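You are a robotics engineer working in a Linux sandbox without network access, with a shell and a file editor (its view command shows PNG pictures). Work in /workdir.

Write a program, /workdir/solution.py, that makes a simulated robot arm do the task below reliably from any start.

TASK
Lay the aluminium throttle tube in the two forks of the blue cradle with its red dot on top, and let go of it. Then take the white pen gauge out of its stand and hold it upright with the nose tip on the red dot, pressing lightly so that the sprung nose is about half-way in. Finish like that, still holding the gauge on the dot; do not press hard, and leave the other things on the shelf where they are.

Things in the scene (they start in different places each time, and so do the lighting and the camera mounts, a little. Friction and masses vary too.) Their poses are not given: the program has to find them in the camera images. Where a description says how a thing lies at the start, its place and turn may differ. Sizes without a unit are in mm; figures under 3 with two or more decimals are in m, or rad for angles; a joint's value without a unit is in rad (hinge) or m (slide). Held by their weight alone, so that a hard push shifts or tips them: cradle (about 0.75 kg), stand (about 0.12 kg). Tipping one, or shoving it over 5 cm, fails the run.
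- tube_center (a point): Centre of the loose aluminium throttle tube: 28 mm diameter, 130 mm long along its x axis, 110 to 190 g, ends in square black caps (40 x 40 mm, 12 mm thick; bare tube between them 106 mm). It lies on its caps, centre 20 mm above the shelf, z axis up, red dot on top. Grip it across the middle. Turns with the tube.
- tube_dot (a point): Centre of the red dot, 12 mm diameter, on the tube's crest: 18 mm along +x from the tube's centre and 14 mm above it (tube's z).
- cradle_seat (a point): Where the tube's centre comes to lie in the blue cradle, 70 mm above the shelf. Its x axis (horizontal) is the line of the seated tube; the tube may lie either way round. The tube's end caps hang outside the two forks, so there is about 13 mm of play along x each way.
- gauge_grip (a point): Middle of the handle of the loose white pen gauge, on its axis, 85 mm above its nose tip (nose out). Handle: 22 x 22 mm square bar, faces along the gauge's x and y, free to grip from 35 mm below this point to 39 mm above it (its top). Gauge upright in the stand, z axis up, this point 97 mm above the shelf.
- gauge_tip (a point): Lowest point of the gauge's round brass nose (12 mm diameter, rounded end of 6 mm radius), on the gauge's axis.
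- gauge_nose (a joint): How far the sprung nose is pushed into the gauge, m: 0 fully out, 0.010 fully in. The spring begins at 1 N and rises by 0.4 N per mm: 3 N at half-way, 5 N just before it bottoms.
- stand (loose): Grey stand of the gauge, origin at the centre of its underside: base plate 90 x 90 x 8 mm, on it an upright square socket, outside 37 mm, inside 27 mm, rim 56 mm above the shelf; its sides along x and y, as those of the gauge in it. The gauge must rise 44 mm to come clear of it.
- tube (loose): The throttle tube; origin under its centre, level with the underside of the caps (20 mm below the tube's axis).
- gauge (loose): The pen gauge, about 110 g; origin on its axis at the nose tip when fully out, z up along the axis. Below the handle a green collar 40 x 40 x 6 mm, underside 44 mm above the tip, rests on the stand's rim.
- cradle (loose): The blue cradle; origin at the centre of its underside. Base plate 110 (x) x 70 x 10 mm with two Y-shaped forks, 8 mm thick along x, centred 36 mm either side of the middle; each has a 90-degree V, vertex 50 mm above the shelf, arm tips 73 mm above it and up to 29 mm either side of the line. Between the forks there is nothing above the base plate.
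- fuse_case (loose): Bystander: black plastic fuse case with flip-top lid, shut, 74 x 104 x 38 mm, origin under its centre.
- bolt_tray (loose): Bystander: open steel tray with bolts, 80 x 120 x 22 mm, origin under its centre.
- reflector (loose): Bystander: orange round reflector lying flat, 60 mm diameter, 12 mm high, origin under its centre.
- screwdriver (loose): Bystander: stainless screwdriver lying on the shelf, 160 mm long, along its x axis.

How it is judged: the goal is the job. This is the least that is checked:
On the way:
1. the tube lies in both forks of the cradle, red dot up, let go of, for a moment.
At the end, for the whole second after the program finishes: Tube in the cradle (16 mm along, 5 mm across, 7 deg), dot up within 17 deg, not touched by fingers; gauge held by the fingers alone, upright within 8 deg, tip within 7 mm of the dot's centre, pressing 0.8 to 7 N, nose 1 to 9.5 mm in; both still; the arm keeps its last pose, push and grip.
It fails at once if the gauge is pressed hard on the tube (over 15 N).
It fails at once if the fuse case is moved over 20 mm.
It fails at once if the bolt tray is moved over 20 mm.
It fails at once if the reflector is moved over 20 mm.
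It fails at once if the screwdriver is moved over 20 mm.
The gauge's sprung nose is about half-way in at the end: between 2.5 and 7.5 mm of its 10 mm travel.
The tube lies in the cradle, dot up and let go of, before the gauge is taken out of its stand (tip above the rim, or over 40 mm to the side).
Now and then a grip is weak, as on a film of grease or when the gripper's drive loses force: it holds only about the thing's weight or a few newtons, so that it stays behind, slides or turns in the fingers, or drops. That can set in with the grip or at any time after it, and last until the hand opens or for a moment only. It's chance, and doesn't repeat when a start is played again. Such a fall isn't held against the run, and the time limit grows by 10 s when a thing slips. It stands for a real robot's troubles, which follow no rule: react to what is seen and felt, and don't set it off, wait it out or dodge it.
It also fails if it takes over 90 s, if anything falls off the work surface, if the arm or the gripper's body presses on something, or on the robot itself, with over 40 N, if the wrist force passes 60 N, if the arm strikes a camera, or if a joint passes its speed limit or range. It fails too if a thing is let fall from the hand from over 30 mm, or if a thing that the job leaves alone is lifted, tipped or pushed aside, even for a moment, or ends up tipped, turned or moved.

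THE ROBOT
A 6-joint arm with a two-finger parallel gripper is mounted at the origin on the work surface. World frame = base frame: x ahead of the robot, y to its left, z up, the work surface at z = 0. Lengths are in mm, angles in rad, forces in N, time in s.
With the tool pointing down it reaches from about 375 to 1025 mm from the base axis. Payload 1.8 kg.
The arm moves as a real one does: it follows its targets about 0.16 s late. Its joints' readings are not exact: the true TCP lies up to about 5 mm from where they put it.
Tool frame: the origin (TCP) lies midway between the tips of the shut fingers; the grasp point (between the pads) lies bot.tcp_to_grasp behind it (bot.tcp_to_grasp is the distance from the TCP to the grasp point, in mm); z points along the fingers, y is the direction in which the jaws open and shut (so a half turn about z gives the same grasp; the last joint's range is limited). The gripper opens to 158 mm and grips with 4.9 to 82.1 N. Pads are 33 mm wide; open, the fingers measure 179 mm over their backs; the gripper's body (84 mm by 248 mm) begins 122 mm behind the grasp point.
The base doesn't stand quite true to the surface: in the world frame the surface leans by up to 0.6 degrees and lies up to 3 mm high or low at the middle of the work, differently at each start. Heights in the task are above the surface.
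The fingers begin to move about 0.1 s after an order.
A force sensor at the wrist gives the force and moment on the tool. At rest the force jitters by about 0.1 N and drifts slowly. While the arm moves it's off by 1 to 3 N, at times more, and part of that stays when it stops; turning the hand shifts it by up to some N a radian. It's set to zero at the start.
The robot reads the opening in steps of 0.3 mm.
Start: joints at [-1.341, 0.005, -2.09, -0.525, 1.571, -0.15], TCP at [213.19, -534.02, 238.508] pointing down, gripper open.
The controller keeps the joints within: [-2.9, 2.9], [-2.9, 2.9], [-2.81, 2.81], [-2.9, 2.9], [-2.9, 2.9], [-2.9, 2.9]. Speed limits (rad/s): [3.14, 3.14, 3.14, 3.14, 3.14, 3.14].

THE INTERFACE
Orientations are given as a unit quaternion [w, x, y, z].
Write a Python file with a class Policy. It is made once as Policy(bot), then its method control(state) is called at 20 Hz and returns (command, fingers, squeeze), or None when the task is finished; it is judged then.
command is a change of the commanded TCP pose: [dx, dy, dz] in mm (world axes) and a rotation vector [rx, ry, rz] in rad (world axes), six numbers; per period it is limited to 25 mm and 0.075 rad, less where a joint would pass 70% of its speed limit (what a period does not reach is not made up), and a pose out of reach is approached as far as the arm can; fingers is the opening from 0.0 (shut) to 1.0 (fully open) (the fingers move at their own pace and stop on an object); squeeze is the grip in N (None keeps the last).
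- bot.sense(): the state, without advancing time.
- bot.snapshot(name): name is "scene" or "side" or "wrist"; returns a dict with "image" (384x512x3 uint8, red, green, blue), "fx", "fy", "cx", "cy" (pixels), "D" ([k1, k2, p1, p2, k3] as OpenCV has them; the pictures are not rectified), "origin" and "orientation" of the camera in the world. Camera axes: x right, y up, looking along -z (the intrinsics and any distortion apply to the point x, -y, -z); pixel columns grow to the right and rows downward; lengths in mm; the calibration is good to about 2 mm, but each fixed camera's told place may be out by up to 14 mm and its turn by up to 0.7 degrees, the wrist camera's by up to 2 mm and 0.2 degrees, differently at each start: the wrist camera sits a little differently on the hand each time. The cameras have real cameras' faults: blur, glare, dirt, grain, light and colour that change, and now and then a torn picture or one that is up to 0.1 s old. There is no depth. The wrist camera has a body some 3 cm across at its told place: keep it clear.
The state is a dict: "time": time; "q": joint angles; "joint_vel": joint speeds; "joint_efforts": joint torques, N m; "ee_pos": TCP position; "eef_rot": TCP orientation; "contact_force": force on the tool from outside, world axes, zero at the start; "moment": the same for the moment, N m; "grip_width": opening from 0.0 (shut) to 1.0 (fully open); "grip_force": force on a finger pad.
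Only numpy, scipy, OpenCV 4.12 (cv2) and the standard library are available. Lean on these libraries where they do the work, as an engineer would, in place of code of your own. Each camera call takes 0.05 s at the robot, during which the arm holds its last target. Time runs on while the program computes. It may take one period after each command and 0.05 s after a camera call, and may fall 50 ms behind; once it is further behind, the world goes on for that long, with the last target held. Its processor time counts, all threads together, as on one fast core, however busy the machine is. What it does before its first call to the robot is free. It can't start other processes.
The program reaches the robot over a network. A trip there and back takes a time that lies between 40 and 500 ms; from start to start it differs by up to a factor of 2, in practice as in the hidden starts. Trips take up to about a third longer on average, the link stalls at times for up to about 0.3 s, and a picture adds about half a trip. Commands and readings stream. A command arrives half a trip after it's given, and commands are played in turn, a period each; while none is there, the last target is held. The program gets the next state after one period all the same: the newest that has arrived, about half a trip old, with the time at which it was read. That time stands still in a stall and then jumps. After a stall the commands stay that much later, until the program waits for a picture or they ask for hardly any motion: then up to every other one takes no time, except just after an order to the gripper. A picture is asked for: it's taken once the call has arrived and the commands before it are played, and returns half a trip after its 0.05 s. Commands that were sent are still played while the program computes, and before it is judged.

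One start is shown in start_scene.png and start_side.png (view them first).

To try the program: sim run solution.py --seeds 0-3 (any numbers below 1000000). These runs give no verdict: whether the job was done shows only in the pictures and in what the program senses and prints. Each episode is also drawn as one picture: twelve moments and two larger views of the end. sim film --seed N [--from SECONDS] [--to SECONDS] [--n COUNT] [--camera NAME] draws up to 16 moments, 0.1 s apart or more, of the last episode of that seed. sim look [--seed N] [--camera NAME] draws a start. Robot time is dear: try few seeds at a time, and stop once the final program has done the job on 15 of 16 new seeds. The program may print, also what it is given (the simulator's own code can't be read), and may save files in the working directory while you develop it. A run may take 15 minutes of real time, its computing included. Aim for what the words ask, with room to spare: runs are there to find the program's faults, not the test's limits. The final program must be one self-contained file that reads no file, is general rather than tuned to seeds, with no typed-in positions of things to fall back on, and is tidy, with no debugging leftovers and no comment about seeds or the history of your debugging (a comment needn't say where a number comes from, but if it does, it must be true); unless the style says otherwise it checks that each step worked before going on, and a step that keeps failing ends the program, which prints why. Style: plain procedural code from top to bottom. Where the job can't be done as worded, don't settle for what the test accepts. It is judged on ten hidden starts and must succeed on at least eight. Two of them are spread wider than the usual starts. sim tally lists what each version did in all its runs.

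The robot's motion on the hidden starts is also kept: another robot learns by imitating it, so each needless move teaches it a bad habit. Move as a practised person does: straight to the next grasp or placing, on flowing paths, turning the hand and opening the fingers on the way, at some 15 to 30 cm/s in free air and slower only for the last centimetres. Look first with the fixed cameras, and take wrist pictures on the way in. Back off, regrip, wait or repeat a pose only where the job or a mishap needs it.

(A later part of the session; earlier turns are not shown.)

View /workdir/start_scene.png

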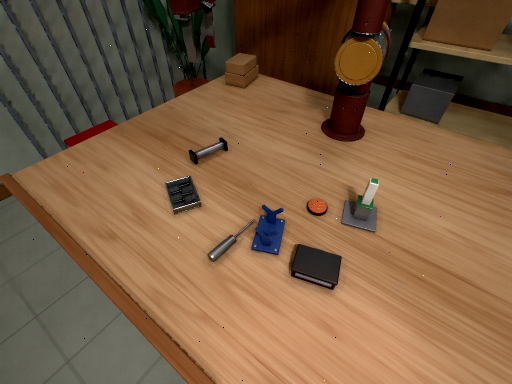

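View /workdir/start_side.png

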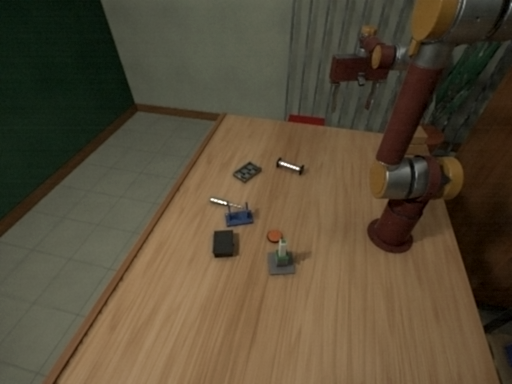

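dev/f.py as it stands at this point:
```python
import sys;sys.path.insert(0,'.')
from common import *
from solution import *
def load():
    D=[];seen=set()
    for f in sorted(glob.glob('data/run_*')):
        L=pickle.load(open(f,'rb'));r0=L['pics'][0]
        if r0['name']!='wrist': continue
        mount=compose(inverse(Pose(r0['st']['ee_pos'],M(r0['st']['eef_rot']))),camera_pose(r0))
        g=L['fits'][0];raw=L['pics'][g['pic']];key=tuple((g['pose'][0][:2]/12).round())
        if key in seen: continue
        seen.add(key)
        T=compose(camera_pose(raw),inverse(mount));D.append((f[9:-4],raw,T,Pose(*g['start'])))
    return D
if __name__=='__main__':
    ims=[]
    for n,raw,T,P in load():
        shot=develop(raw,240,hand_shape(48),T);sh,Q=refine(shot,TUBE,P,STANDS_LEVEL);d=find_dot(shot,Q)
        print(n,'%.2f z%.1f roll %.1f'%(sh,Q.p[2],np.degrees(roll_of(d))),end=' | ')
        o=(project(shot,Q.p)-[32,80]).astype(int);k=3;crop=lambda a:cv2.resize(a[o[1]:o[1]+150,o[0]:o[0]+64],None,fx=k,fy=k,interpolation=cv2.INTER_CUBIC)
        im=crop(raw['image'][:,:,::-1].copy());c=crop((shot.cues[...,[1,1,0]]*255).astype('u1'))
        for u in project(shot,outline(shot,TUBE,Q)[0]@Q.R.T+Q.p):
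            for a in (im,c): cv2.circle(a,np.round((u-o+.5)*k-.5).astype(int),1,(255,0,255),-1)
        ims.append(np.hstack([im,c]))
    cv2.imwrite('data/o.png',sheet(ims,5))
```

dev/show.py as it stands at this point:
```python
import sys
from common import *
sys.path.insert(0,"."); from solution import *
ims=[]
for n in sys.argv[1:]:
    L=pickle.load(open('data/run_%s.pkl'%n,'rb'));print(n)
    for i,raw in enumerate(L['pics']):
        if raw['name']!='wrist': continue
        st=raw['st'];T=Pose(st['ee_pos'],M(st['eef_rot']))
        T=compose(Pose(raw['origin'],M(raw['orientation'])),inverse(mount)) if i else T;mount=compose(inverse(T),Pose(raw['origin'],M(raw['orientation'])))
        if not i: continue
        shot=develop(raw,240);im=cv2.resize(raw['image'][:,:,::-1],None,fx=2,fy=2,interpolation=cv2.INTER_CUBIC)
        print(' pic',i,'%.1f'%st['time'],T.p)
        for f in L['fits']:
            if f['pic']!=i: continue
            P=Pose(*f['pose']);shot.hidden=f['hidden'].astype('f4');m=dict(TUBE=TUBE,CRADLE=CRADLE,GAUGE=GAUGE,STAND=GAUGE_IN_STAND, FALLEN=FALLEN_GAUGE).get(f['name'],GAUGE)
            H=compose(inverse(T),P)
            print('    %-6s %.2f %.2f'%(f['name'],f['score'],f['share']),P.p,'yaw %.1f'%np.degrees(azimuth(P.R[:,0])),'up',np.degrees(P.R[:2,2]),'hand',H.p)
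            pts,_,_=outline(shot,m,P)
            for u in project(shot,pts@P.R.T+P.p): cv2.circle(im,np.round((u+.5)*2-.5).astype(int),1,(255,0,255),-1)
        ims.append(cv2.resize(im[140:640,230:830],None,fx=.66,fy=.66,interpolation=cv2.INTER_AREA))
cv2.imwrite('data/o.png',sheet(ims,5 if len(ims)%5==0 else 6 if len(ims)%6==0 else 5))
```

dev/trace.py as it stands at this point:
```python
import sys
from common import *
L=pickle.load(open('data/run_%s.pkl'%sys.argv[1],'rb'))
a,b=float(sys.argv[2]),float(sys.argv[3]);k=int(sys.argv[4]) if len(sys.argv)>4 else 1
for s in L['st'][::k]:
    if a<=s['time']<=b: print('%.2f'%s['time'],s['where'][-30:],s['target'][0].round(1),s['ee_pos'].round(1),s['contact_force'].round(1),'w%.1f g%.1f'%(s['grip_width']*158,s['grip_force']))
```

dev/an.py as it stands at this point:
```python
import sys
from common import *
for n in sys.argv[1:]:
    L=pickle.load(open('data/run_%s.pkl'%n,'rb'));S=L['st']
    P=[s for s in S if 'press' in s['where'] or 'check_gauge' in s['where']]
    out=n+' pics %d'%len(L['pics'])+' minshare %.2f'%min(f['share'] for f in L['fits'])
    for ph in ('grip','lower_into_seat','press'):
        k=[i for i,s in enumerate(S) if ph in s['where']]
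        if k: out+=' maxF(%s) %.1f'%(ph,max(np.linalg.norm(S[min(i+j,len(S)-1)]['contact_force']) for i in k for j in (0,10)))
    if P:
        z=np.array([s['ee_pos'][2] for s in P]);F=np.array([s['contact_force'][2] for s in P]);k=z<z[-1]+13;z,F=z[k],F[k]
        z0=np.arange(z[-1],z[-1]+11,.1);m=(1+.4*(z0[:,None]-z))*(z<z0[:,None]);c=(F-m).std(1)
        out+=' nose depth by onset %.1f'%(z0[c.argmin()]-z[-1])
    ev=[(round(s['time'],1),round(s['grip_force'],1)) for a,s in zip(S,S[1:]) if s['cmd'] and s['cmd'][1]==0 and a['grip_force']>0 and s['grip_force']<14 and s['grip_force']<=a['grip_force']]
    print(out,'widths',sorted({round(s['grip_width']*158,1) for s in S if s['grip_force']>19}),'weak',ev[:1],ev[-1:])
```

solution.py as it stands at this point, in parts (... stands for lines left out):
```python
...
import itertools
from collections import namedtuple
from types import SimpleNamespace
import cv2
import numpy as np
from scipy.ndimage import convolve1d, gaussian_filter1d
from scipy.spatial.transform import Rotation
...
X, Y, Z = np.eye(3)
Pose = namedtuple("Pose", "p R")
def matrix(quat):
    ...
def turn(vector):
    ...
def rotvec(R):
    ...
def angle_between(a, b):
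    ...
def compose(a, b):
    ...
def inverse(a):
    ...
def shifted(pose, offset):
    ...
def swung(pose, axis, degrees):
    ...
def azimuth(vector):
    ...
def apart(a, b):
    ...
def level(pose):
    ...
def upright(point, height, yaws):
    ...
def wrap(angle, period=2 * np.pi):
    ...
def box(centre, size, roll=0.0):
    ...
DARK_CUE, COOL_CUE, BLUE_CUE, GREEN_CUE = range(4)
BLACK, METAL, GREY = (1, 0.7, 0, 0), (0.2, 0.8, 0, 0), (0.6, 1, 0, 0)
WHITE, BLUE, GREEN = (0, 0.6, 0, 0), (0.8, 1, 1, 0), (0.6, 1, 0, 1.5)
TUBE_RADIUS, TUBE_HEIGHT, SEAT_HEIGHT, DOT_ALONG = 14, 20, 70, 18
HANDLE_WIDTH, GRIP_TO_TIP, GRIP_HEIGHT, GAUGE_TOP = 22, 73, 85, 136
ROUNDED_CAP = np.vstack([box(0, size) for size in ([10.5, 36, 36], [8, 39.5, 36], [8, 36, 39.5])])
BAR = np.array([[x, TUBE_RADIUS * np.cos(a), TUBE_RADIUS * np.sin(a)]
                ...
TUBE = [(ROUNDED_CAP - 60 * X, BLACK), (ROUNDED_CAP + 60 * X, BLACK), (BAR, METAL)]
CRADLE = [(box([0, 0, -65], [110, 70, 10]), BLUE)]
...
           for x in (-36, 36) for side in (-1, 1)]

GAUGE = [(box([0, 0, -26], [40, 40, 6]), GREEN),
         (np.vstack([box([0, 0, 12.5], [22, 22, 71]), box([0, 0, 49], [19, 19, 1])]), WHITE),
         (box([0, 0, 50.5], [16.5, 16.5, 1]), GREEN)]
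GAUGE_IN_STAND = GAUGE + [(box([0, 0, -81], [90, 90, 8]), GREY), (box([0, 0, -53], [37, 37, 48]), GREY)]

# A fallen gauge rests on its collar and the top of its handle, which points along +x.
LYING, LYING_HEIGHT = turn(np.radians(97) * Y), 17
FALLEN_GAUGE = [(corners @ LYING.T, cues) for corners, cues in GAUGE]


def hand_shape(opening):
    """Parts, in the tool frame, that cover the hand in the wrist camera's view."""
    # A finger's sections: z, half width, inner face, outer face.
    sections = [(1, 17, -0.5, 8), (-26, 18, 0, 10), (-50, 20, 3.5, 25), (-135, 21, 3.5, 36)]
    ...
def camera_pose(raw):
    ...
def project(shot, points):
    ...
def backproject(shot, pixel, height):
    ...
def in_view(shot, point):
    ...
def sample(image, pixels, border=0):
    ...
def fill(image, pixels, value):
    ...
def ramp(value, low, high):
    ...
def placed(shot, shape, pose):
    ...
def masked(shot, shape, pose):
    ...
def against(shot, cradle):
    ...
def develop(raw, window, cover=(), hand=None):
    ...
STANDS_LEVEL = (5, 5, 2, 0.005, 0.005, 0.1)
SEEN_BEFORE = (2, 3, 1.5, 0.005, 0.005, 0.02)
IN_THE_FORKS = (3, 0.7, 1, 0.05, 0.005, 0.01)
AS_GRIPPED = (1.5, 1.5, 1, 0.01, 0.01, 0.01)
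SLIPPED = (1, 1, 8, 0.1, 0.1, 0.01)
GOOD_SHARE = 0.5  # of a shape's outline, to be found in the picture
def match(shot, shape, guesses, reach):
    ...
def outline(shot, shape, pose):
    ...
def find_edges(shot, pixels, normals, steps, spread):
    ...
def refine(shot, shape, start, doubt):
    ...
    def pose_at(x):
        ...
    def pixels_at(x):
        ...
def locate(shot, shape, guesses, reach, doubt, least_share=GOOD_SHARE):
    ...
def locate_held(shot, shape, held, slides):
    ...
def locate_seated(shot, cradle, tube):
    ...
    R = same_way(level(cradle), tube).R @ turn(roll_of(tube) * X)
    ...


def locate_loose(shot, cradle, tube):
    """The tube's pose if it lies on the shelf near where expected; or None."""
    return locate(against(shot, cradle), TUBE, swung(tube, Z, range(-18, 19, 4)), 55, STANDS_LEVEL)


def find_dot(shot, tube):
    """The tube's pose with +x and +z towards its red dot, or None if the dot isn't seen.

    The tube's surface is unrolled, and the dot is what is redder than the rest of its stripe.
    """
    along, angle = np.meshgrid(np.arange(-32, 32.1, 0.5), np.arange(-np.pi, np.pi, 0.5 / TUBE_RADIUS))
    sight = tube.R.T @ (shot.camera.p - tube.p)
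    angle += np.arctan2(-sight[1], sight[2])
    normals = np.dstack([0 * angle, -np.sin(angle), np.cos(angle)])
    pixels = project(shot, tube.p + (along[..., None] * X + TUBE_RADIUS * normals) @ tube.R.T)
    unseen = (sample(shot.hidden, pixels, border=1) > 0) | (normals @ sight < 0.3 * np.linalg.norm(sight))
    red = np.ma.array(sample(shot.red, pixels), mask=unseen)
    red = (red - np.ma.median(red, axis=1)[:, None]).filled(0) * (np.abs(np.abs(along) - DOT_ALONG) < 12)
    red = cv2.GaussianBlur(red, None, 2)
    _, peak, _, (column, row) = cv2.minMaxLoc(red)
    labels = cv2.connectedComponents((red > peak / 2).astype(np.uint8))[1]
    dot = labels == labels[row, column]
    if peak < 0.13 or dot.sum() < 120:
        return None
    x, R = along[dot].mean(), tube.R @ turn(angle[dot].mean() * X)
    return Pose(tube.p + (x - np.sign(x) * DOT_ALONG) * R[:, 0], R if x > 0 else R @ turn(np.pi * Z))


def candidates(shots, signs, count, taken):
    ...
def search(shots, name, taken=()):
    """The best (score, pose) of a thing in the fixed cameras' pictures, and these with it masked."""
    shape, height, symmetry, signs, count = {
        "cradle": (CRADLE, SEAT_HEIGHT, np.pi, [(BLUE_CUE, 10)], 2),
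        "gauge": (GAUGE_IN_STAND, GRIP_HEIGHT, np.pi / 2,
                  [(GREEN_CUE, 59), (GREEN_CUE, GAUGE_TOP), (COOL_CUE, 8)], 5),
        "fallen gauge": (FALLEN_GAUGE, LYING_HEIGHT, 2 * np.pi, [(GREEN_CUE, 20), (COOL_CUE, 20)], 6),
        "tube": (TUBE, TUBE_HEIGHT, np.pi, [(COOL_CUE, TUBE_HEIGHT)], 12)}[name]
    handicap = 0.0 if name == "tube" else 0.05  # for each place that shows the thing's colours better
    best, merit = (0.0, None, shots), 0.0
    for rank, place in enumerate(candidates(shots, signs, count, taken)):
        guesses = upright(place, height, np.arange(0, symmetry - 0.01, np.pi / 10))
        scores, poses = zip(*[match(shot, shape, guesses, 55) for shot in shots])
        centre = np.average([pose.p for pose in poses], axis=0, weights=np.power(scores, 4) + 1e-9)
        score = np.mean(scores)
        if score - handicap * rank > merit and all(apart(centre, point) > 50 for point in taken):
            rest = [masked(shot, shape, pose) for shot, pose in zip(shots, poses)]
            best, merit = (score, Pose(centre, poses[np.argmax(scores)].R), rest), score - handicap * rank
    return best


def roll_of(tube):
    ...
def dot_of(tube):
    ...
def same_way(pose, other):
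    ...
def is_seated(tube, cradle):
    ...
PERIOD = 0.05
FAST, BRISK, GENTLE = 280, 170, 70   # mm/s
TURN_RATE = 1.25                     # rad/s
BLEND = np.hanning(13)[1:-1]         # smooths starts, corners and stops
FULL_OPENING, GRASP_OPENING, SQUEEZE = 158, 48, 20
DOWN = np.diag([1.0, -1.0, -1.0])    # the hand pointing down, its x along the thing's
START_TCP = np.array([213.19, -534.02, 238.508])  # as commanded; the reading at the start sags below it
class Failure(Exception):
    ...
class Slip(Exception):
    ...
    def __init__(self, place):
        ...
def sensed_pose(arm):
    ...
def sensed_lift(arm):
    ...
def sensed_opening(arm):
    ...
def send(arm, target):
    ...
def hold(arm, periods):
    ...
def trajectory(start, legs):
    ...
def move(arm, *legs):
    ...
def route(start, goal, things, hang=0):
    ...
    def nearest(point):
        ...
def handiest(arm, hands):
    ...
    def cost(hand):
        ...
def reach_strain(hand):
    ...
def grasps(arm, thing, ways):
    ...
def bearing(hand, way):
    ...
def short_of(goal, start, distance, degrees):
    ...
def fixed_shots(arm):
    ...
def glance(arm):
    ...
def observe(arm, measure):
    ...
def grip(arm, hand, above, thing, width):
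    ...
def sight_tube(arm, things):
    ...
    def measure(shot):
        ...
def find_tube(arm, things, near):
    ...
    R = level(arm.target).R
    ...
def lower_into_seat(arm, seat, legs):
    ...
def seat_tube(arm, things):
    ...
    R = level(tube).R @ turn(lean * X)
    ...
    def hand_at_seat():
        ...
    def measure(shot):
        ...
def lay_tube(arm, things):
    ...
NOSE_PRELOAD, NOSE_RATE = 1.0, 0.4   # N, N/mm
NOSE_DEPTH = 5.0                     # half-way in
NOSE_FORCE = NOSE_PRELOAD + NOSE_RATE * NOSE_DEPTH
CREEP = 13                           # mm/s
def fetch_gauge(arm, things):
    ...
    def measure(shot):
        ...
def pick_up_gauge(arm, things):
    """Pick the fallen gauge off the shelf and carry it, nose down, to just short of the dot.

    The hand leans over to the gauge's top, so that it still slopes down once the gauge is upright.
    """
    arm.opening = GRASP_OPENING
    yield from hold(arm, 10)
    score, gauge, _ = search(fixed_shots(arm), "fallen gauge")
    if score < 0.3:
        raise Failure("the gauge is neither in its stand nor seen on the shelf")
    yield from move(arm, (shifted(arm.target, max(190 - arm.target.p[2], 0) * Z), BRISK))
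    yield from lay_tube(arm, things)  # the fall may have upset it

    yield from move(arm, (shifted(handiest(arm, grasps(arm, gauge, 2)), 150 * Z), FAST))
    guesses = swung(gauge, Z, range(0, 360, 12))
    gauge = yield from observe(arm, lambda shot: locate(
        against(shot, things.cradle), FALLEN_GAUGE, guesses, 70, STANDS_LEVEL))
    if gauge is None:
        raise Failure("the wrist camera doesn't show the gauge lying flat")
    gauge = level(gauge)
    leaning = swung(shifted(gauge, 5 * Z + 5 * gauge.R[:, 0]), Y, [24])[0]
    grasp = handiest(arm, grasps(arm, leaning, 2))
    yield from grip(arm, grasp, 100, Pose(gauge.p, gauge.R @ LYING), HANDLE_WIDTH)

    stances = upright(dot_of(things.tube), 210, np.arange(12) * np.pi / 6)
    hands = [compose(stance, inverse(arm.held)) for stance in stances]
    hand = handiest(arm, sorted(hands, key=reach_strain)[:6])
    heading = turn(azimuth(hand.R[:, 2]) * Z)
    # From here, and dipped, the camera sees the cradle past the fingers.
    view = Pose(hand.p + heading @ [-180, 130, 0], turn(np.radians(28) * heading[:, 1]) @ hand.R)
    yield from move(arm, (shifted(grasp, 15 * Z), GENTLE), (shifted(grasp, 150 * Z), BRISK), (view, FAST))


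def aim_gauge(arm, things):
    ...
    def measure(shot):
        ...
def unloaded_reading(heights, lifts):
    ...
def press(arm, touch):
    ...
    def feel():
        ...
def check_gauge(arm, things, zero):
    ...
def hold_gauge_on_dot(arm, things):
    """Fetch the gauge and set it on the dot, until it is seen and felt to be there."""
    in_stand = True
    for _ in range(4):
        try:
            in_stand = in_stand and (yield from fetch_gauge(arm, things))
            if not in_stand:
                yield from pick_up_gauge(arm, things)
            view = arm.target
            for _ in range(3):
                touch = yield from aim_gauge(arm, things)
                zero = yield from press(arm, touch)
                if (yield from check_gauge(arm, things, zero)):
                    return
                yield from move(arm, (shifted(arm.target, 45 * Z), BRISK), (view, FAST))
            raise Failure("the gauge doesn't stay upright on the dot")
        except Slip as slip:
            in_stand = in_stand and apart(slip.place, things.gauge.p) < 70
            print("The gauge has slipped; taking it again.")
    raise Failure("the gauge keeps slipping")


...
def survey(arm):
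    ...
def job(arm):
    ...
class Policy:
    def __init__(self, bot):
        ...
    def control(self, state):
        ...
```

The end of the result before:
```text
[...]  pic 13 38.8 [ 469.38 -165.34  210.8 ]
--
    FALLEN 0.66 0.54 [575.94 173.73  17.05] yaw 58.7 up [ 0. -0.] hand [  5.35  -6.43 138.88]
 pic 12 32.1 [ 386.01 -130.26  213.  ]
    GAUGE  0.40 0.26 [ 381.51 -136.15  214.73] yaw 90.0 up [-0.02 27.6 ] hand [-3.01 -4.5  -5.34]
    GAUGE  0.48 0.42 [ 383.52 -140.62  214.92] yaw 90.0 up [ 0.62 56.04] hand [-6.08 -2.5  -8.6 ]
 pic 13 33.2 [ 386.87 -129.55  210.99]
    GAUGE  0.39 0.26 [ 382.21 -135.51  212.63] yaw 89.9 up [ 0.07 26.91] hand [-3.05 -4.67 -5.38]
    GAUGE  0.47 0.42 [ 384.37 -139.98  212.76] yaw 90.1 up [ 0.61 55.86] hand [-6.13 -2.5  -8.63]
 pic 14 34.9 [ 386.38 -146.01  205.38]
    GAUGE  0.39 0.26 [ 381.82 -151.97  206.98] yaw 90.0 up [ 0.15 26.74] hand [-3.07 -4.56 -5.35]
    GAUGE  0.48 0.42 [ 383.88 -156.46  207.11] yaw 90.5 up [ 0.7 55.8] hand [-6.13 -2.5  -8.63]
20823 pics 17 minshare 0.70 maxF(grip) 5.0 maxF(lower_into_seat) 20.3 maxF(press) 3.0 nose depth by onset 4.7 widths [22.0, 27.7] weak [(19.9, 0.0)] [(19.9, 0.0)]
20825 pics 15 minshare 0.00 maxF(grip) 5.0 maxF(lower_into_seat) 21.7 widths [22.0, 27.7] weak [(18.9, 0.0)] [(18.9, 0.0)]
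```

```bash
cd /workdir/dev; python3 - <<'E'
from f import *
for f in sorted(glob.glob('data/run_*')):
    L=pickle.load(open(f,'rb'));r0=L['pics'][0]
    G=[g for g in L['fits'] if g['name']=='STAND']
    if r0['name']!='wrist' or not G: continue
    mount=compose(inverse(Pose(r0['st']['ee_pos'],M(r0['st']['eef_rot']))),camera_pose(r0))
    g=G[0];r=L['pics'][g['pic']];s=develop(r,240,hand_shape(48),compose(camera_pose(r),inverse(mount)))
    v=refine(s,GAUGE,Pose(*g['pose']),SEEN_BEFORE)[0]
    if v<.8:
        P=locate(s,GAUGE_IN_STAND,swung(level(Pose(np.r_[g['pose'][0][:2],85],g['pose'][1])),Z,range(-42,46,8)),55,STANDS_LEVEL)
        print(f,v,g['pose'][0],g['share'],refine(s,GAUGE,P,SEEN_BEFORE)[0])
E
cd ..; sim film --seed 23 --from 26.5 --to 29 --n 8; python3 dev/show.py 20825 > /dev/null; python3 dev/trace.py 20823 31 45 8
```

View /workdir/data/o.png

View /workdir/pics/film_66_23.png

```text
data/run_17337.pkl 0.6636363636363637 [ 364.55 -241.38   84.94] 0.813953488372093 0.6727272727272727
data/run_20823.pkl 0.7 [ 364.65 -241.42   84.84] 0.8186046511627907 0.6909090909090909
data/run_7997.pkl 0.125 [510.66 199.63  10.48] 0.8917748917748918 0.9523809523809523
data/run_7998.pkl 0.2235294117647059 [433.97 311.34  11.22] 0.960352422907489 0.9473684210526315
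data/run_8001.pkl 0.1348314606741573 [496.33 373.01  11.77] 0.9700854700854701 0.9767441860465116
data/run_8002.pkl 0.1411764705882353 [539.72 204.54  10.8 ] 0.9713114754098361 0.953125
picture: /workdir/pics/part_3_23.png
31.27 /aim_gauge/observe/glance/hold [ 466.6 -172.8  211. ] [ 453.9 -145.4  198.5] [-0.8  1.4 -1.7] w22.0 g20.0
32.47 hold_gauge_on_dot/press [ 469.1 -152.5  209.2] [ 466.5 -172.8  211. ] [-0.6  0.6 -1.5] w22.0 g20.0
32.89 hold_gauge_on_dot/press [481.8 -48.2 199.8] [ 467.7 -162.   210.1] [-1.3 -1.5 -0.9] w22.0 g20.0
33.27 hold_gauge_on_dot/press [492.8  41.4 186.4] [479.9 -69.  201.1] [-0.6  0.3 -1.1] w22.0 g20.0
33.68 hold_gauge_on_dot/press [493.5  47.5 166.9] [494.5  35.6 187.9] [-0.3  2.6 -1.1] w22.0 g20.0
34.08 hold_gauge_on_dot/press [493.5  47.5 161.4] [497.7  51.9 170.4] [-0.5  0.5 -1.6] w22.0 g20.0
34.43 hold_gauge_on_dot/press [493.5  47.5 156.2] [496.7  53.1 163.3] [-0.5  0.6 -1.1] w22.0 g20.0
34.89 hold_gauge_on_dot/press [493.5  47.5 151.2] [496.5  53.3 157.2] [-0.7  0.7 -1.1] w22.0 g20.0
35.25 hold_gauge_on_dot/press [493.5  47.5 151.2] [496.5  53.4 152.8] [-1.2  0.5  1. ] w22.0 g20.0
35.69 hold_gauge_on_dot/press [493.5  47.5 151.2] [496.6  53.5 151.2] [-1.   0.7  1.7] w22.0 g20.0
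36.66 hold_gauge_on_dot/move [493.5  47.5 151.3] [496.6  53.4 151.1] [-1.2  0.7  1.8] w22.0 g20.0
37.07 hold_gauge_on_dot/move [492.8  42.1 182.4] [496.5  53.4 151. ] [-0.9  0.9  2. ] w22.0 g20.0
37.47 hold_gauge_on_dot/move [482.1 -45.5 202.4] [494.3  52.4 171.6] [-0.7  0.9 -1.2] w22.0 g20.0
37.85 hold_gauge_on_dot/move [ 469.3 -150.7  209.5] [488.4 -17.3 203.3] [-0.4  0.3 -1.7] w22.0 g20.0
38.25 /aim_gauge/observe/glance/hold [ 466.6 -172.8  211. ] [ 474.6 -125.3  211.4] [-1.2 -0.4 -0.8] w22.0 g20.0
39.27 hold_gauge_on_dot/press [ 469.1 -152.5  209.2] [ 469.5 -166.9  210.7] [-0.6  0.9 -1.5] w22.0 g20.0
39.63 hold_gauge_on_dot/press [482.  -48.2 199.8] [ 470.3 -165.5  211.2] [-0.7 -0.7 -1.5] w22.0 g20.0
40.08 hold_gauge_on_dot/press [493.1  41.2 186.5] [481.5 -68.1 201.4] [-0.6  0.1 -1.3] w22.0 g20.0
40.48 hold_gauge_on_dot/press [493.8  47.2 167. ] [494.2  32.7 189.2] [ 0.3  2.6 -1.6] w22.0 g20.0
40.83 hold_gauge_on_dot/press [493.8  47.2 161.5] [497.5  51.8 173.2] [-0.3  0.3 -1. ] w22.0 g20.0
41.27 hold_gauge_on_dot/press [493.8  47.2 156.3] [497.   52.8 162.7] [-0.7  0.8 -1. ] w22.0 g20.0
41.65 hold_gauge_on_dot/press [493.8  47.2 151.3] [496.9  53.1 157.9] [-0.6  0.7 -0.9] w22.0 g20.0
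42.05 hold_gauge_on_dot/press [493.8  47.2 151.3] [496.9  53.2 152.9] [-0.8  0.6  1. ] w22.0 g20.0
42.40 hold_gauge_on_dot/press [493.8  47.2 151.3] [496.9  53.2 151.3] [-1.1  0.6  2. ] w22.0 g20.0
43.48 hold_gauge_on_dot/move [493.8  47.2 151.4] [496.9  53.2 151.1] [-0.9  0.8  2. ] w22.0 g20.0
43.87 hold_gauge_on_dot/move [493.1  41.9 182.5] [496.8  53.2 151.1] [-0.8  0.9  2. ] w22.0 g20.0
44.26 hold_gauge_on_dot/move [482.3 -45.7 202.5] [494.3  52.5 170.1] [-0.7  1.2 -1.2] w22.0 g20.0
44.64 hold_gauge_on_dot/move [ 469.3 -150.8  209.5] [489.  -15.2 203.2] [-1.2  1.5 -0.4] w22.0 g20.0
```

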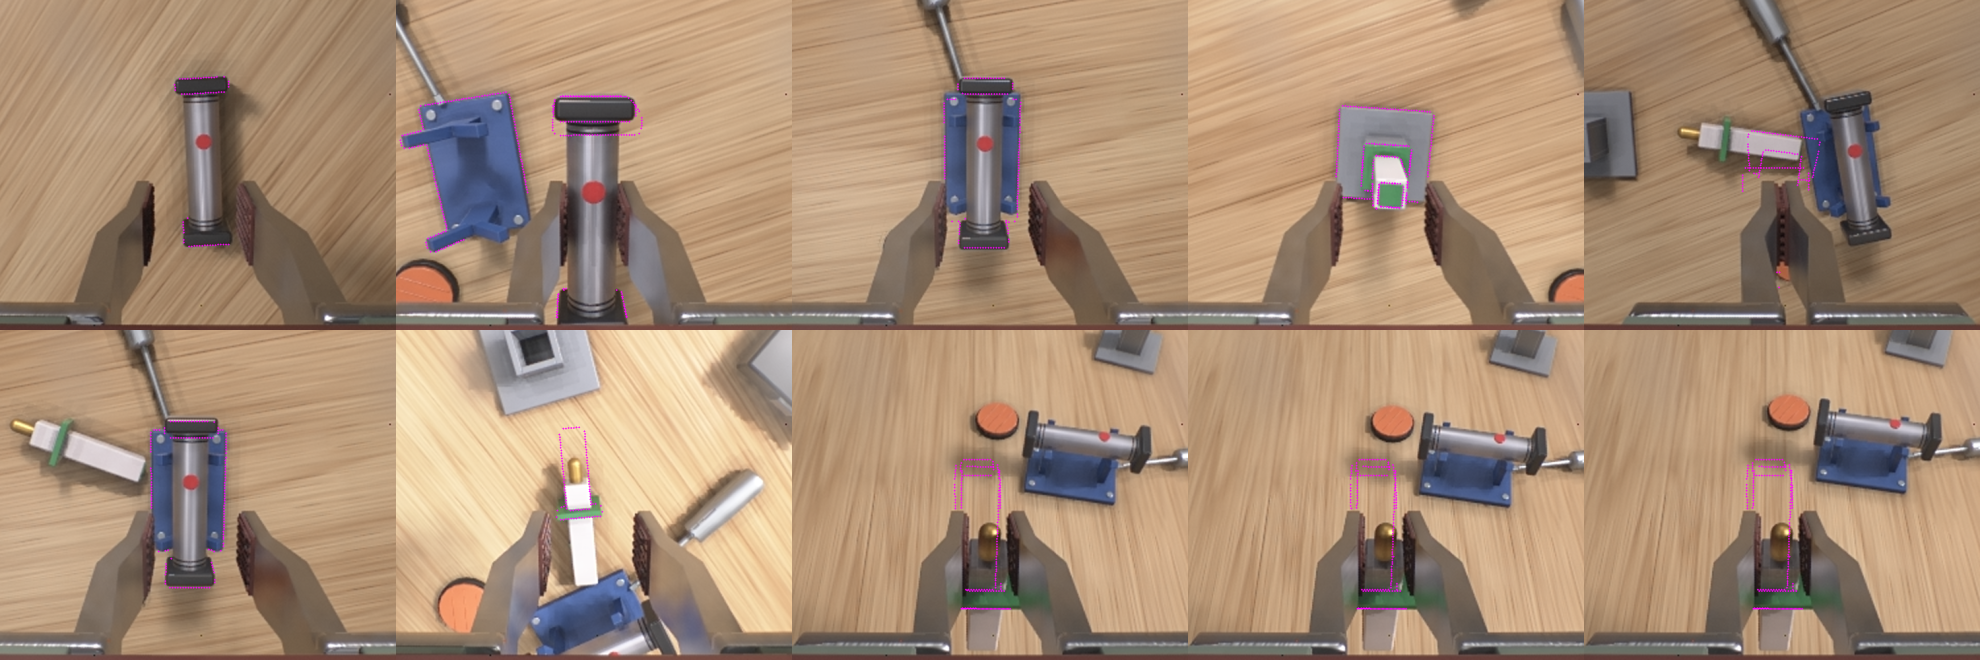

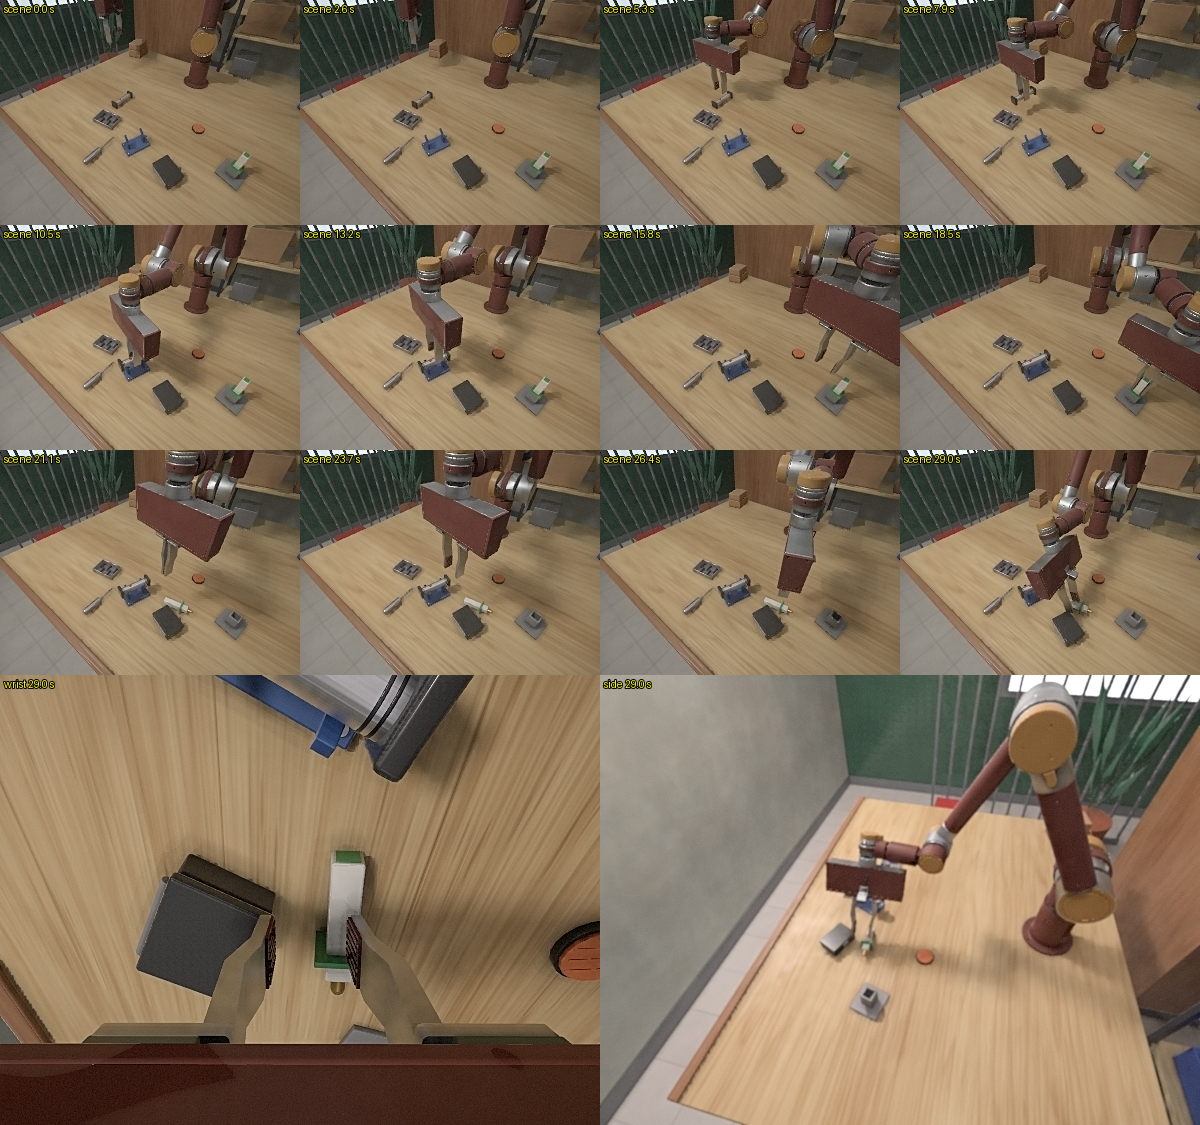

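```bash
cd /workdir && python3 - <<'E'
s=open('solution.py').read()
def rep(a,b):
    global s
    assert s.count(a)==1,a
    s=s.replace(a,b)
rep("for corners, cues in GAUGE]","for corners, cues in [*GAUGE, (box([0, 0, -40], [22, 22, 22]), WHITE)]]")
rep('''    guesses = swung(gauge, Z, range(0, 360, 12))
    gauge = yield from observe(arm, lambda shot: locate(
        against(shot, things.cradle), FALLEN_GAUGE, guesses, 70, STANDS_LEVEL))
    if gauge is None:
        raise Failure("the wrist camera doesn't show the gauge lying flat")
    gauge = level(gauge)
''','''    gauge = yield from observe(arm, lambda shot: locate_fallen(against(shot, things.cradle), gauge))
    if gauge is None:
        raise Failure("the fallen gauge isn't seen lying flat with room for the fingers")
    arm.opening = HANDLE_WIDTH + 12
''')
rep('''def find_dot(shot, tube):''','''def locate_fallen(shot, gauge):
    """The gauge's pose if it lies near where expected, with bare shelf beside its handle; or None."""
    starts = [match(shot, FALLEN_GAUGE, swung(way, Z, range(-36, 37, 9)), 70)[1]
              for way in swung(gauge, Z, (0, 180))]
    share, gauge = max((refine(shot, FALLEN_GAUGE, start, STANDS_LEVEL) for start in starts),
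                       key=lambda fit: fit[0])
    beside = np.array([[[x, side * y, 0] for x in range(-12, 40, 3)] for y in range(17, 38, 3) for side in (-1, 1)])
    not_wood = ((shot.cues[..., COOL_CUE] > 0.5) | (shot.red > 0.4)) * (1 - shot.hidden)
    taken = sample(not_wood, project(shot, gauge.p + beside @ gauge.R.T)).mean()
    return level(gauge) if share > 0.6 and taken < 0.04 else None


def find_dot(shot, tube):''')
rep('''                yield from move(arm, (shifted(arm.target, 45 * Z), BRISK), (view, FAST))
''','''                arm.target = sensed_pose(arm)
                yield from move(arm, (shifted(arm.target, 45 * Z), BRISK), (view, FAST))
''')
rep('''    beside = np.array([[[x, side * y, 0] for x in range(-12, 40, 3)] for y in range(17, 38, 3) for side in (-1, 1)])
''','''    beside = np.stack(np.meshgrid(np.r_[-12:40:3], np.r_[-35:-16:3, 17:36:3], 0), -1)[:, :, 0]
''')
open('solution.py','w').write(s)
E
cd dev; python3 - <<'E'
from f import *
import solution as S
_s=S.sample;T=[0]
def sm(*a,**k):
    r=_s(*a,**k);T[0]=r.mean();return r
S.sample=sm
for f in sorted(glob.glob('data/run_*')):
    L=pickle.load(open(f,'rb'));r0=L['pics'][0]
    G=[g for g in L['fits'] if g['name']=='FALLEN']
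    if not G: continue
    mount=compose(inverse(Pose(r0['st']['ee_pos'],M(r0['st']['eef_rot']))),camera_pose(r0))
    raws=[p for p in L['pics'] if p['name']!='wrist'][-2:]
    sc,P,_=search([develop(r,84) for r in raws],'fallen gauge')
    C=Pose(*[g for g in L['fits'] if g['name']=='CRADLE' and g['pic']<G[0]['pic']][-1]['pose'])
    r=L['pics'][G[0]['pic']];s=against(develop(r,240,hand_shape(48),compose(camera_pose(r),inverse(mount))),C)
    Q=locate_fallen(s,P);t=T[0]
    print(f,'%.2f'%sc,round(np.degrees(azimuth(P.R[:,0]))),'taken %.3f'%t,Q and (Q.p,round(np.degrees(azimuth(Q.R[:,0]))),round(refine(s,FALLEN_GAUGE,Q,STANDS_LEVEL)[0],2)),round(np.degrees(azimuth(G[0]['pose'][1][:,0]))))
E
```

```text
data/run_10183.pkl 0.52 -144 taken 0.000 (array([ 479.  , -205.17,   16.93]), 32, np.float64(0.95)) 32
data/run_13719.pkl 0.57 -90 taken 0.000 (array([581.6 ,  81.26,  16.7 ]), -81, np.float64(0.94)) -81
data/run_13720.pkl 0.53 -144 taken 0.000 (array([ 478.82, -205.5 ,   16.77]), 33, np.float64(0.94)) 33
data/run_13721.pkl 0.55 -72 taken 0.033 (array([575.92, 166.71,  16.52]), -77, np.float64(0.85)) -163
data/run_17333.pkl 0.55 -72 taken 0.000 (array([572.9 , 186.09,  16.82]), -77, np.float64(0.92)) -77
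data/run_17334.pkl 0.60 -72 taken 0.000 (array([552.74, 114.93,  16.87]), -71, np.float64(0.98)) -71
data/run_17337.pkl 0.48 90 taken 0.000 (array([441.03, -58.31,  16.45]), 87, np.float64(0.94)) 87
data/run_20823.pkl 0.52 54 taken 0.000 (array([428.56, -57.47,  16.84]), 48, np.float64(0.9)) 49
data/run_20825.pkl 0.49 -126 taken 0.001 (array([551.04, 132.41,  16.94]), -121, np.float64(0.91)) 59
data/run_8012.pkl 0.55 -144 taken 0.000 (array([ 479.23, -212.67,   16.98]), 28, np.float64(0.97)) 28
data/run_8013.pkl 0.65 -36 taken 0.000 (array([512.38, 147.42,  17.  ]), -38, np.float64(0.94)) -38
```

```bash
cd /workdir; (cat solution.py dev/tail.py; echo "INJ_WIDTH=22; INJ_AT=27"; cat dev/inject.py) > dev/inj.py; sim run dev/inj.py --seeds 23,26,27,28 | tee data/last.txt
python3 dev/an.py $(grep -o 'run_[0-9]*' data/last.txt | cut -c5-)
```

```text
seed 23: ran (38.91 s, 1.79 s of it while the program computed)
  peaks (forces smoothed over 0.04 s; joint_speed as a share of its limit): {'wrist_N': 15.08, 'joint_speed': 0.63}
  printed:
    inject at 19.85 [555.  320.7 197.5]
    The gauge has slipped; taking it again.
    Gauge 0.4 mm from the dot, 0.1 deg from upright, pressing 3.1 N; dot 8 deg from the top.
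    Done.
    /workdir/data/run_24755.pkl
seed 26: ran (54.28 s, 2.88 s of it while the program computed)
  peaks (forces smoothed over 0.04 s; joint_speed as a share of its limit): {'wrist_N': 19.86, 'joint_speed': 0.49}
  printed:
    inject at 19.5333 [ 390.  -179.6  198.4]
    The gauge has slipped; taking it again.
    Gauge 5.0 mm from the dot, 1.7 deg from upright, pressing 3.0 N; dot 0 deg from the top.
    Gauge 4.7 mm from the dot, 1.8 deg from upright, pressing 3.0 N; dot 0 deg from the top.
    Gauge 4.8 mm from the dot, 1.9 deg from upright, pressing 3.0 N; dot 1 deg from the top.
    Stopped: the gauge doesn't stay upright on the dot.
    /workdir/data/run_24756.pkl
seed 27: ran (40.62 s, 2.22 s of it while the program computed)
  peaks (forces smoothed over 0.04 s; joint_speed as a share of its limit): {'wrist_N': 18.87, 'joint_speed': 0.42}
  printed:
    inject at 18.35 [588.1 226.4 198.8]
    The gauge has slipped; taking it again.
    Gauge 0.4 mm from the dot, 0.2 deg from upright, pressing 3.0 N; dot 1 deg from the top.
    Done.
    /workdir/data/run_24754.pkl
seed 28: ran (32.22 s, 1.77 s of it while the program computed)
  peaks (forces smoothed over 0.04 s; joint_speed as a share of its limit): {'wrist_N': 10.53, 'joint_speed': 0.38}
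  printed:
    inject at 18.6167 [517.6 244.4 198.1]
    The gauge has slipped; taking it again.
    Stopped: the fallen gauge isn't seen lying flat with room for the fingers.
    /workdir/data/run_24758.pkl
seed 23 drawn, picture: /workdir/pics/film_70_23.png
seed 26 drawn, picture: /workdir/pics/film_70_26.png
seed 27 drawn, picture: /workdir/pics/film_70_27.png
seed 28 drawn, picture: /workdir/pics/film_70_28.png
4 run
24755 pics 13 minshare 0.42 maxF(grip) 5.0 maxF(lower_into_seat) 15.5 maxF(press) 2.8 nose depth by onset 5.8 widths [22.0, 27.7] weak [(20.3, 0.0)] [(20.4, 0.0)]
24756 pics 17 minshare 0.35 maxF(grip) 4.5 maxF(lower_into_seat) 19.8 maxF(press) 4.2 nose depth by onset 4.6 widths [22.0, 27.7] weak [(20.0, 0.0)] [(20.0, 0.0)]
24754 pics 14 minshare 0.00 maxF(grip) 4.9 maxF(lower_into_seat) 19.7 maxF(press) 3.6 nose depth by onset 4.6 widths [22.0, 27.7] weak [(18.9, 0.0)] [(18.9, 0.0)]
24758 pics 16 minshare 0.06 maxF(grip) 4.2 maxF(lower_into_seat) 10.8 widths [22.0, 27.7] weak [(19.1, 0.0)] [(19.2, 0.0)]
```

View /workdir/pics/film_70_28.png

```bash
cd /workdir; python3 - <<'E'
import pickle,numpy as np
np.set_printoptions(precision=2,suppress=True)
L=pickle.load(open('data/run_24756.pkl','rb'))
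for s in L['st'][::8]:
    if 28<s['time']<42: print('%.1f'%s['time'],s['where'][-20:],s['target'][0],np.array(s['q']))
E
python3 dev/show.py 24758 | tail -22
```

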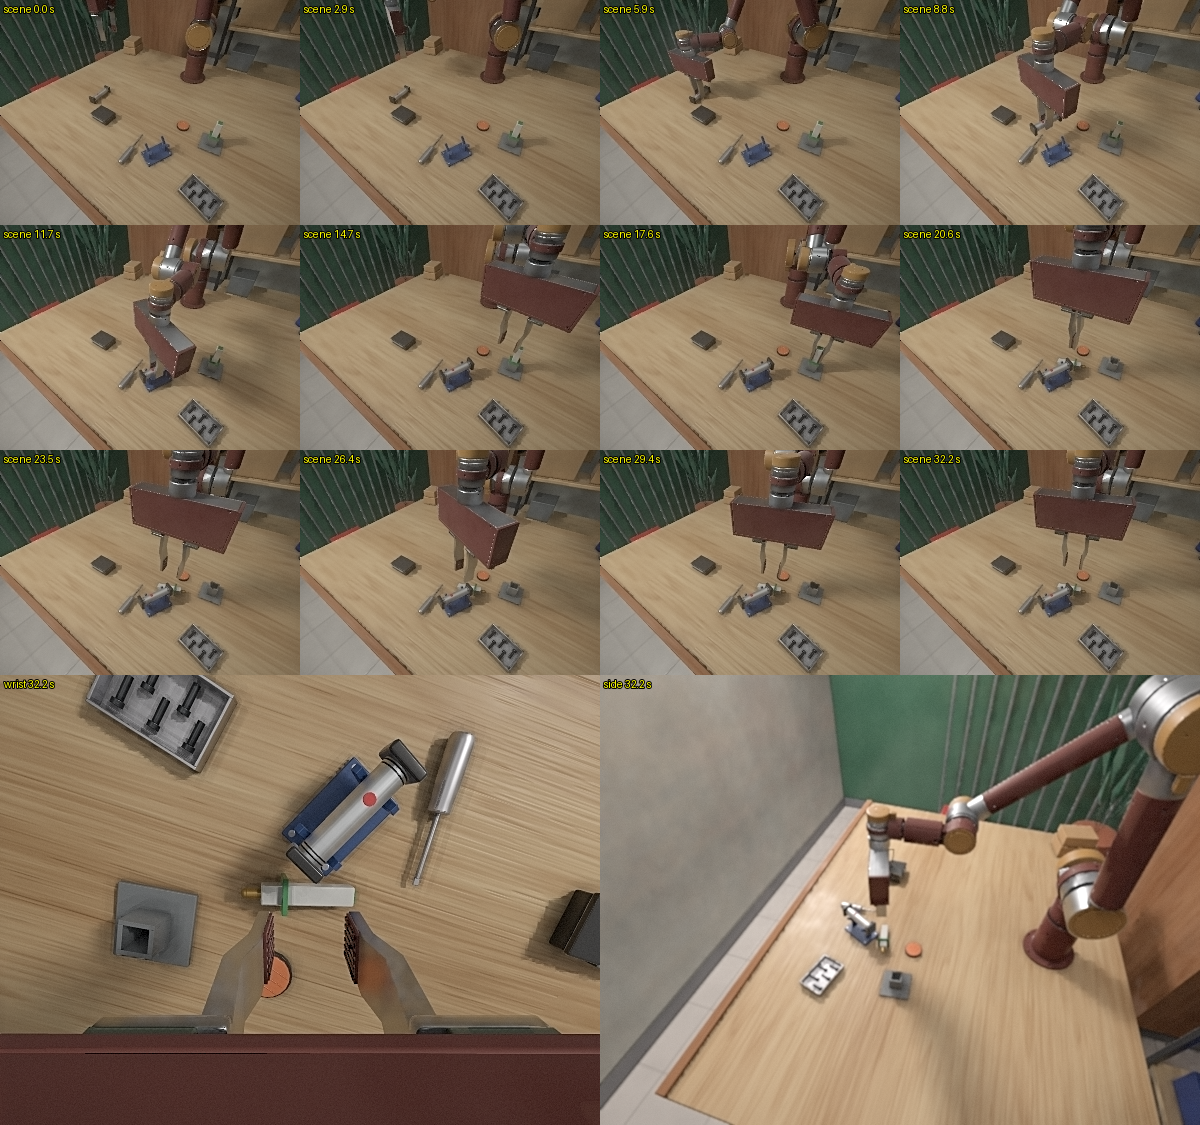

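```text
28.1 k_up_gauge/grip/hold [435.28 -52.03  11.18] [-0.07  0.35 -2.43 -0.99  1.21 -1.01]
28.4 t/pick_up_gauge/move [435.28 -52.03  11.88] [-0.07  0.35 -2.43 -0.99  1.21 -1.01]
28.8 t/pick_up_gauge/move [435.28 -52.03  42.12] [-0.07  0.35 -2.43 -0.99  1.21 -1.01]
29.2 t/pick_up_gauge/move [435.28 -52.03 108.75] [-0.07  0.31 -2.43 -0.95  1.21 -1.01]
29.7 t/pick_up_gauge/move [437.81 -61.87 163.17] [-0.07  0.13 -2.4  -0.73  1.21 -1.01]
30.1 t/pick_up_gauge/move [447.27 -98.64 180.43] [-0.1  -0.04 -2.34 -0.54  1.23 -1.08]
30.5 t/pick_up_gauge/move [ 457.04 -136.56  196.1 ] [-0.27 -0.11 -2.33 -0.51  1.42 -1.49]
30.9 t/pick_up_gauge/move [ 465.44 -169.22  209.6 ] [-0.49 -0.07 -2.2  -0.31  1.65 -2.05]
31.3 /observe/glance/hold [ 466.31 -172.59  210.99] [-0.65  0.16 -1.88  0.11  1.8  -2.63]
32.6 d_gauge_on_dot/press [ 471.43 -130.18  207.12] [-0.69  0.31 -1.67  0.34  1.82 -2.88]
33.0 d_gauge_on_dot/press [484.69 -20.33 197.08] [-0.66  0.34 -1.66  0.38  1.86 -2.88]
33.3 d_gauge_on_dot/press [492.87  47.43 180.13] [-0.55  0.43 -1.63  0.52  2.   -2.89]
33.8 d_gauge_on_dot/press [492.98  48.29 164.93] [-0.44  0.54 -1.6   0.61  2.14 -2.9 ]
34.1 d_gauge_on_dot/press [492.98  48.29 159.71] [-0.43  0.56 -1.6   0.59  2.15 -2.9 ]
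34.5 d_gauge_on_dot/press [492.98  48.29 154.51] [-0.43  0.57 -1.61  0.58  2.15 -2.9 ]
35.0 d_gauge_on_dot/press [492.98  48.29 150.82] [-0.43  0.58 -1.61  0.57  2.15 -2.9 ]
35.4 d_gauge_on_dot/press [492.98  48.29 150.82] [-0.43  0.58 -1.62  0.56  2.16 -2.9 ]
35.8 ck_gauge/glance/hold [492.98  48.29 150.82] [-0.43  0.58 -1.62  0.56  2.16 -2.9 ]
36.8 ld_gauge_on_dot/move [496.03  54.3  152.37] [-0.43  0.58 -1.62  0.56  2.15 -2.9 ]
37.2 ld_gauge_on_dot/move [493.69  36.44 191.91] [-0.43  0.58 -1.62  0.56  2.15 -2.9 ]
37.6 ld_gauge_on_dot/move [480.24 -66.28 203.81] [-0.43  0.53 -1.6   0.61  2.14 -2.89]
38.0 ld_gauge_on_dot/move [ 467.66 -162.3   210.3 ] [-0.55  0.41 -1.63  0.52  1.99 -2.86]
38.4 /observe/glance/hold [ 466.31 -172.59  210.99] [-0.65  0.33 -1.66  0.39  1.86 -2.87]
39.6 d_gauge_on_dot/press [ 471.53 -130.19  207.19] [-0.69  0.31 -1.67  0.34  1.82 -2.88]
40.0 d_gauge_on_dot/press [485.03 -20.36 197.36] [-0.67  0.33 -1.67  0.37  1.85 -2.88]
40.4 d_gauge_on_dot/press [493.29  46.8  180.44] [-0.55  0.43 -1.63  0.52  2.01 -2.89]
40.8 d_gauge_on_dot/press [493.39  47.62 165.35] [-0.45  0.52 -1.6   0.61  2.13 -2.9 ]
41.2 d_gauge_on_dot/press [493.39  47.62 160.14] [-0.43  0.56 -1.6   0.59  2.16 -2.9 ]
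41.6 d_gauge_on_dot/press [493.39  47.62 154.94] [-0.43  0.57 -1.61  0.58  2.16 -2.9 ]
    GAUGE  0.83 0.98 [467.83 289.    84.52] yaw 7.3 up [-0.16  0.15] hand [ 0.18 13.74 88.95]
 pic 7 20.1 [607.33 163.05 197.7 ]
    GAUGE  0.03 0.06 [611.23 159.1  209.26] yaw 7.2 up [0.08 0.07] hand [  3.36   4.42 -11.56]
    GAUGE  0.17 0.18 [625.39 161.89 193.79] yaw 7.2 up [-42.43  -6.18] hand [17.78  3.42  3.9 ]
 pic 10 24.5 [643.69 124.48 162.41]
    CRADLE 0.36 1.00 [643.66 125.1   69.31] yaw 153.5 up [-0.05  0.04] hand [-0.01 -0.66 93.1 ]
    TUBE   0.18 0.79 [650.12 121.74  69.43] yaw -26.5 up [-0.66 -1.28] hand [ 7.26 -0.53 92.96]
 pic 11 25.1 [644.5  124.61 162.88]
    CRADLE 0.36 1.00 [643.66 125.14  69.31] yaw 153.4 up [-0.04  0.04] hand [-0.89 -0.07 93.57]
    TUBE   0.19 0.89 [647.55 122.91  68.96] yaw -26.6 up [-0.61 -1.07] hand [ 3.58  0.19 93.92]
 pic 12 26.6 [622.63 135.45 175.1 ]
    CRADLE 0.37 1.00 [644.21 124.79  69.89] yaw 153.5 up [-0.02  0.01] hand [ 24.08  -0.05 105.2 ]
    TUBE   0.23 0.86 [650.65 121.33  70.02] yaw -26.5 up [-0.55 -1.13] hand [ 31.38   0.16 105.07]
 pic 13 28.4 [581.66 144.54 154.88]
    FALLEN 0.34 0.12 [656.33 123.25  17.  ] yaw -172.6 up [-0. -0.] hand [ 65.23  43.14 137.56]
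    FALLEN 0.34 0.20 [655.78 141.18  17.09] yaw -16.0 up [-0.   -0.01] hand [ 70.16  25.9  137.48]
 pic 14 29.2 [582.61 144.62 155.39]
    FALLEN 0.34 0.10 [656.52 123.27  16.98] yaw -172.4 up [-0. -0.] hand [ 63.76  43.17 138.37]
    FALLEN 0.34 0.25 [657.01 145.39  17.17] yaw -21.4 up [-0. -0.] hand [ 71.05  22.29 138.19]
 pic 15 30.7 [559.06 137.82 167.4 ]
    FALLEN 0.33 0.33 [515.18 175.43  16.84] yaw 169.2 up [ 0. -0.] hand [-30.09 -49.43 150.54]
    FALLEN 0.33 0.19 [655.69 143.06  17.01] yaw -17.5 up [-0.   -0.01] hand [ 93.43  24.97 150.43]
```

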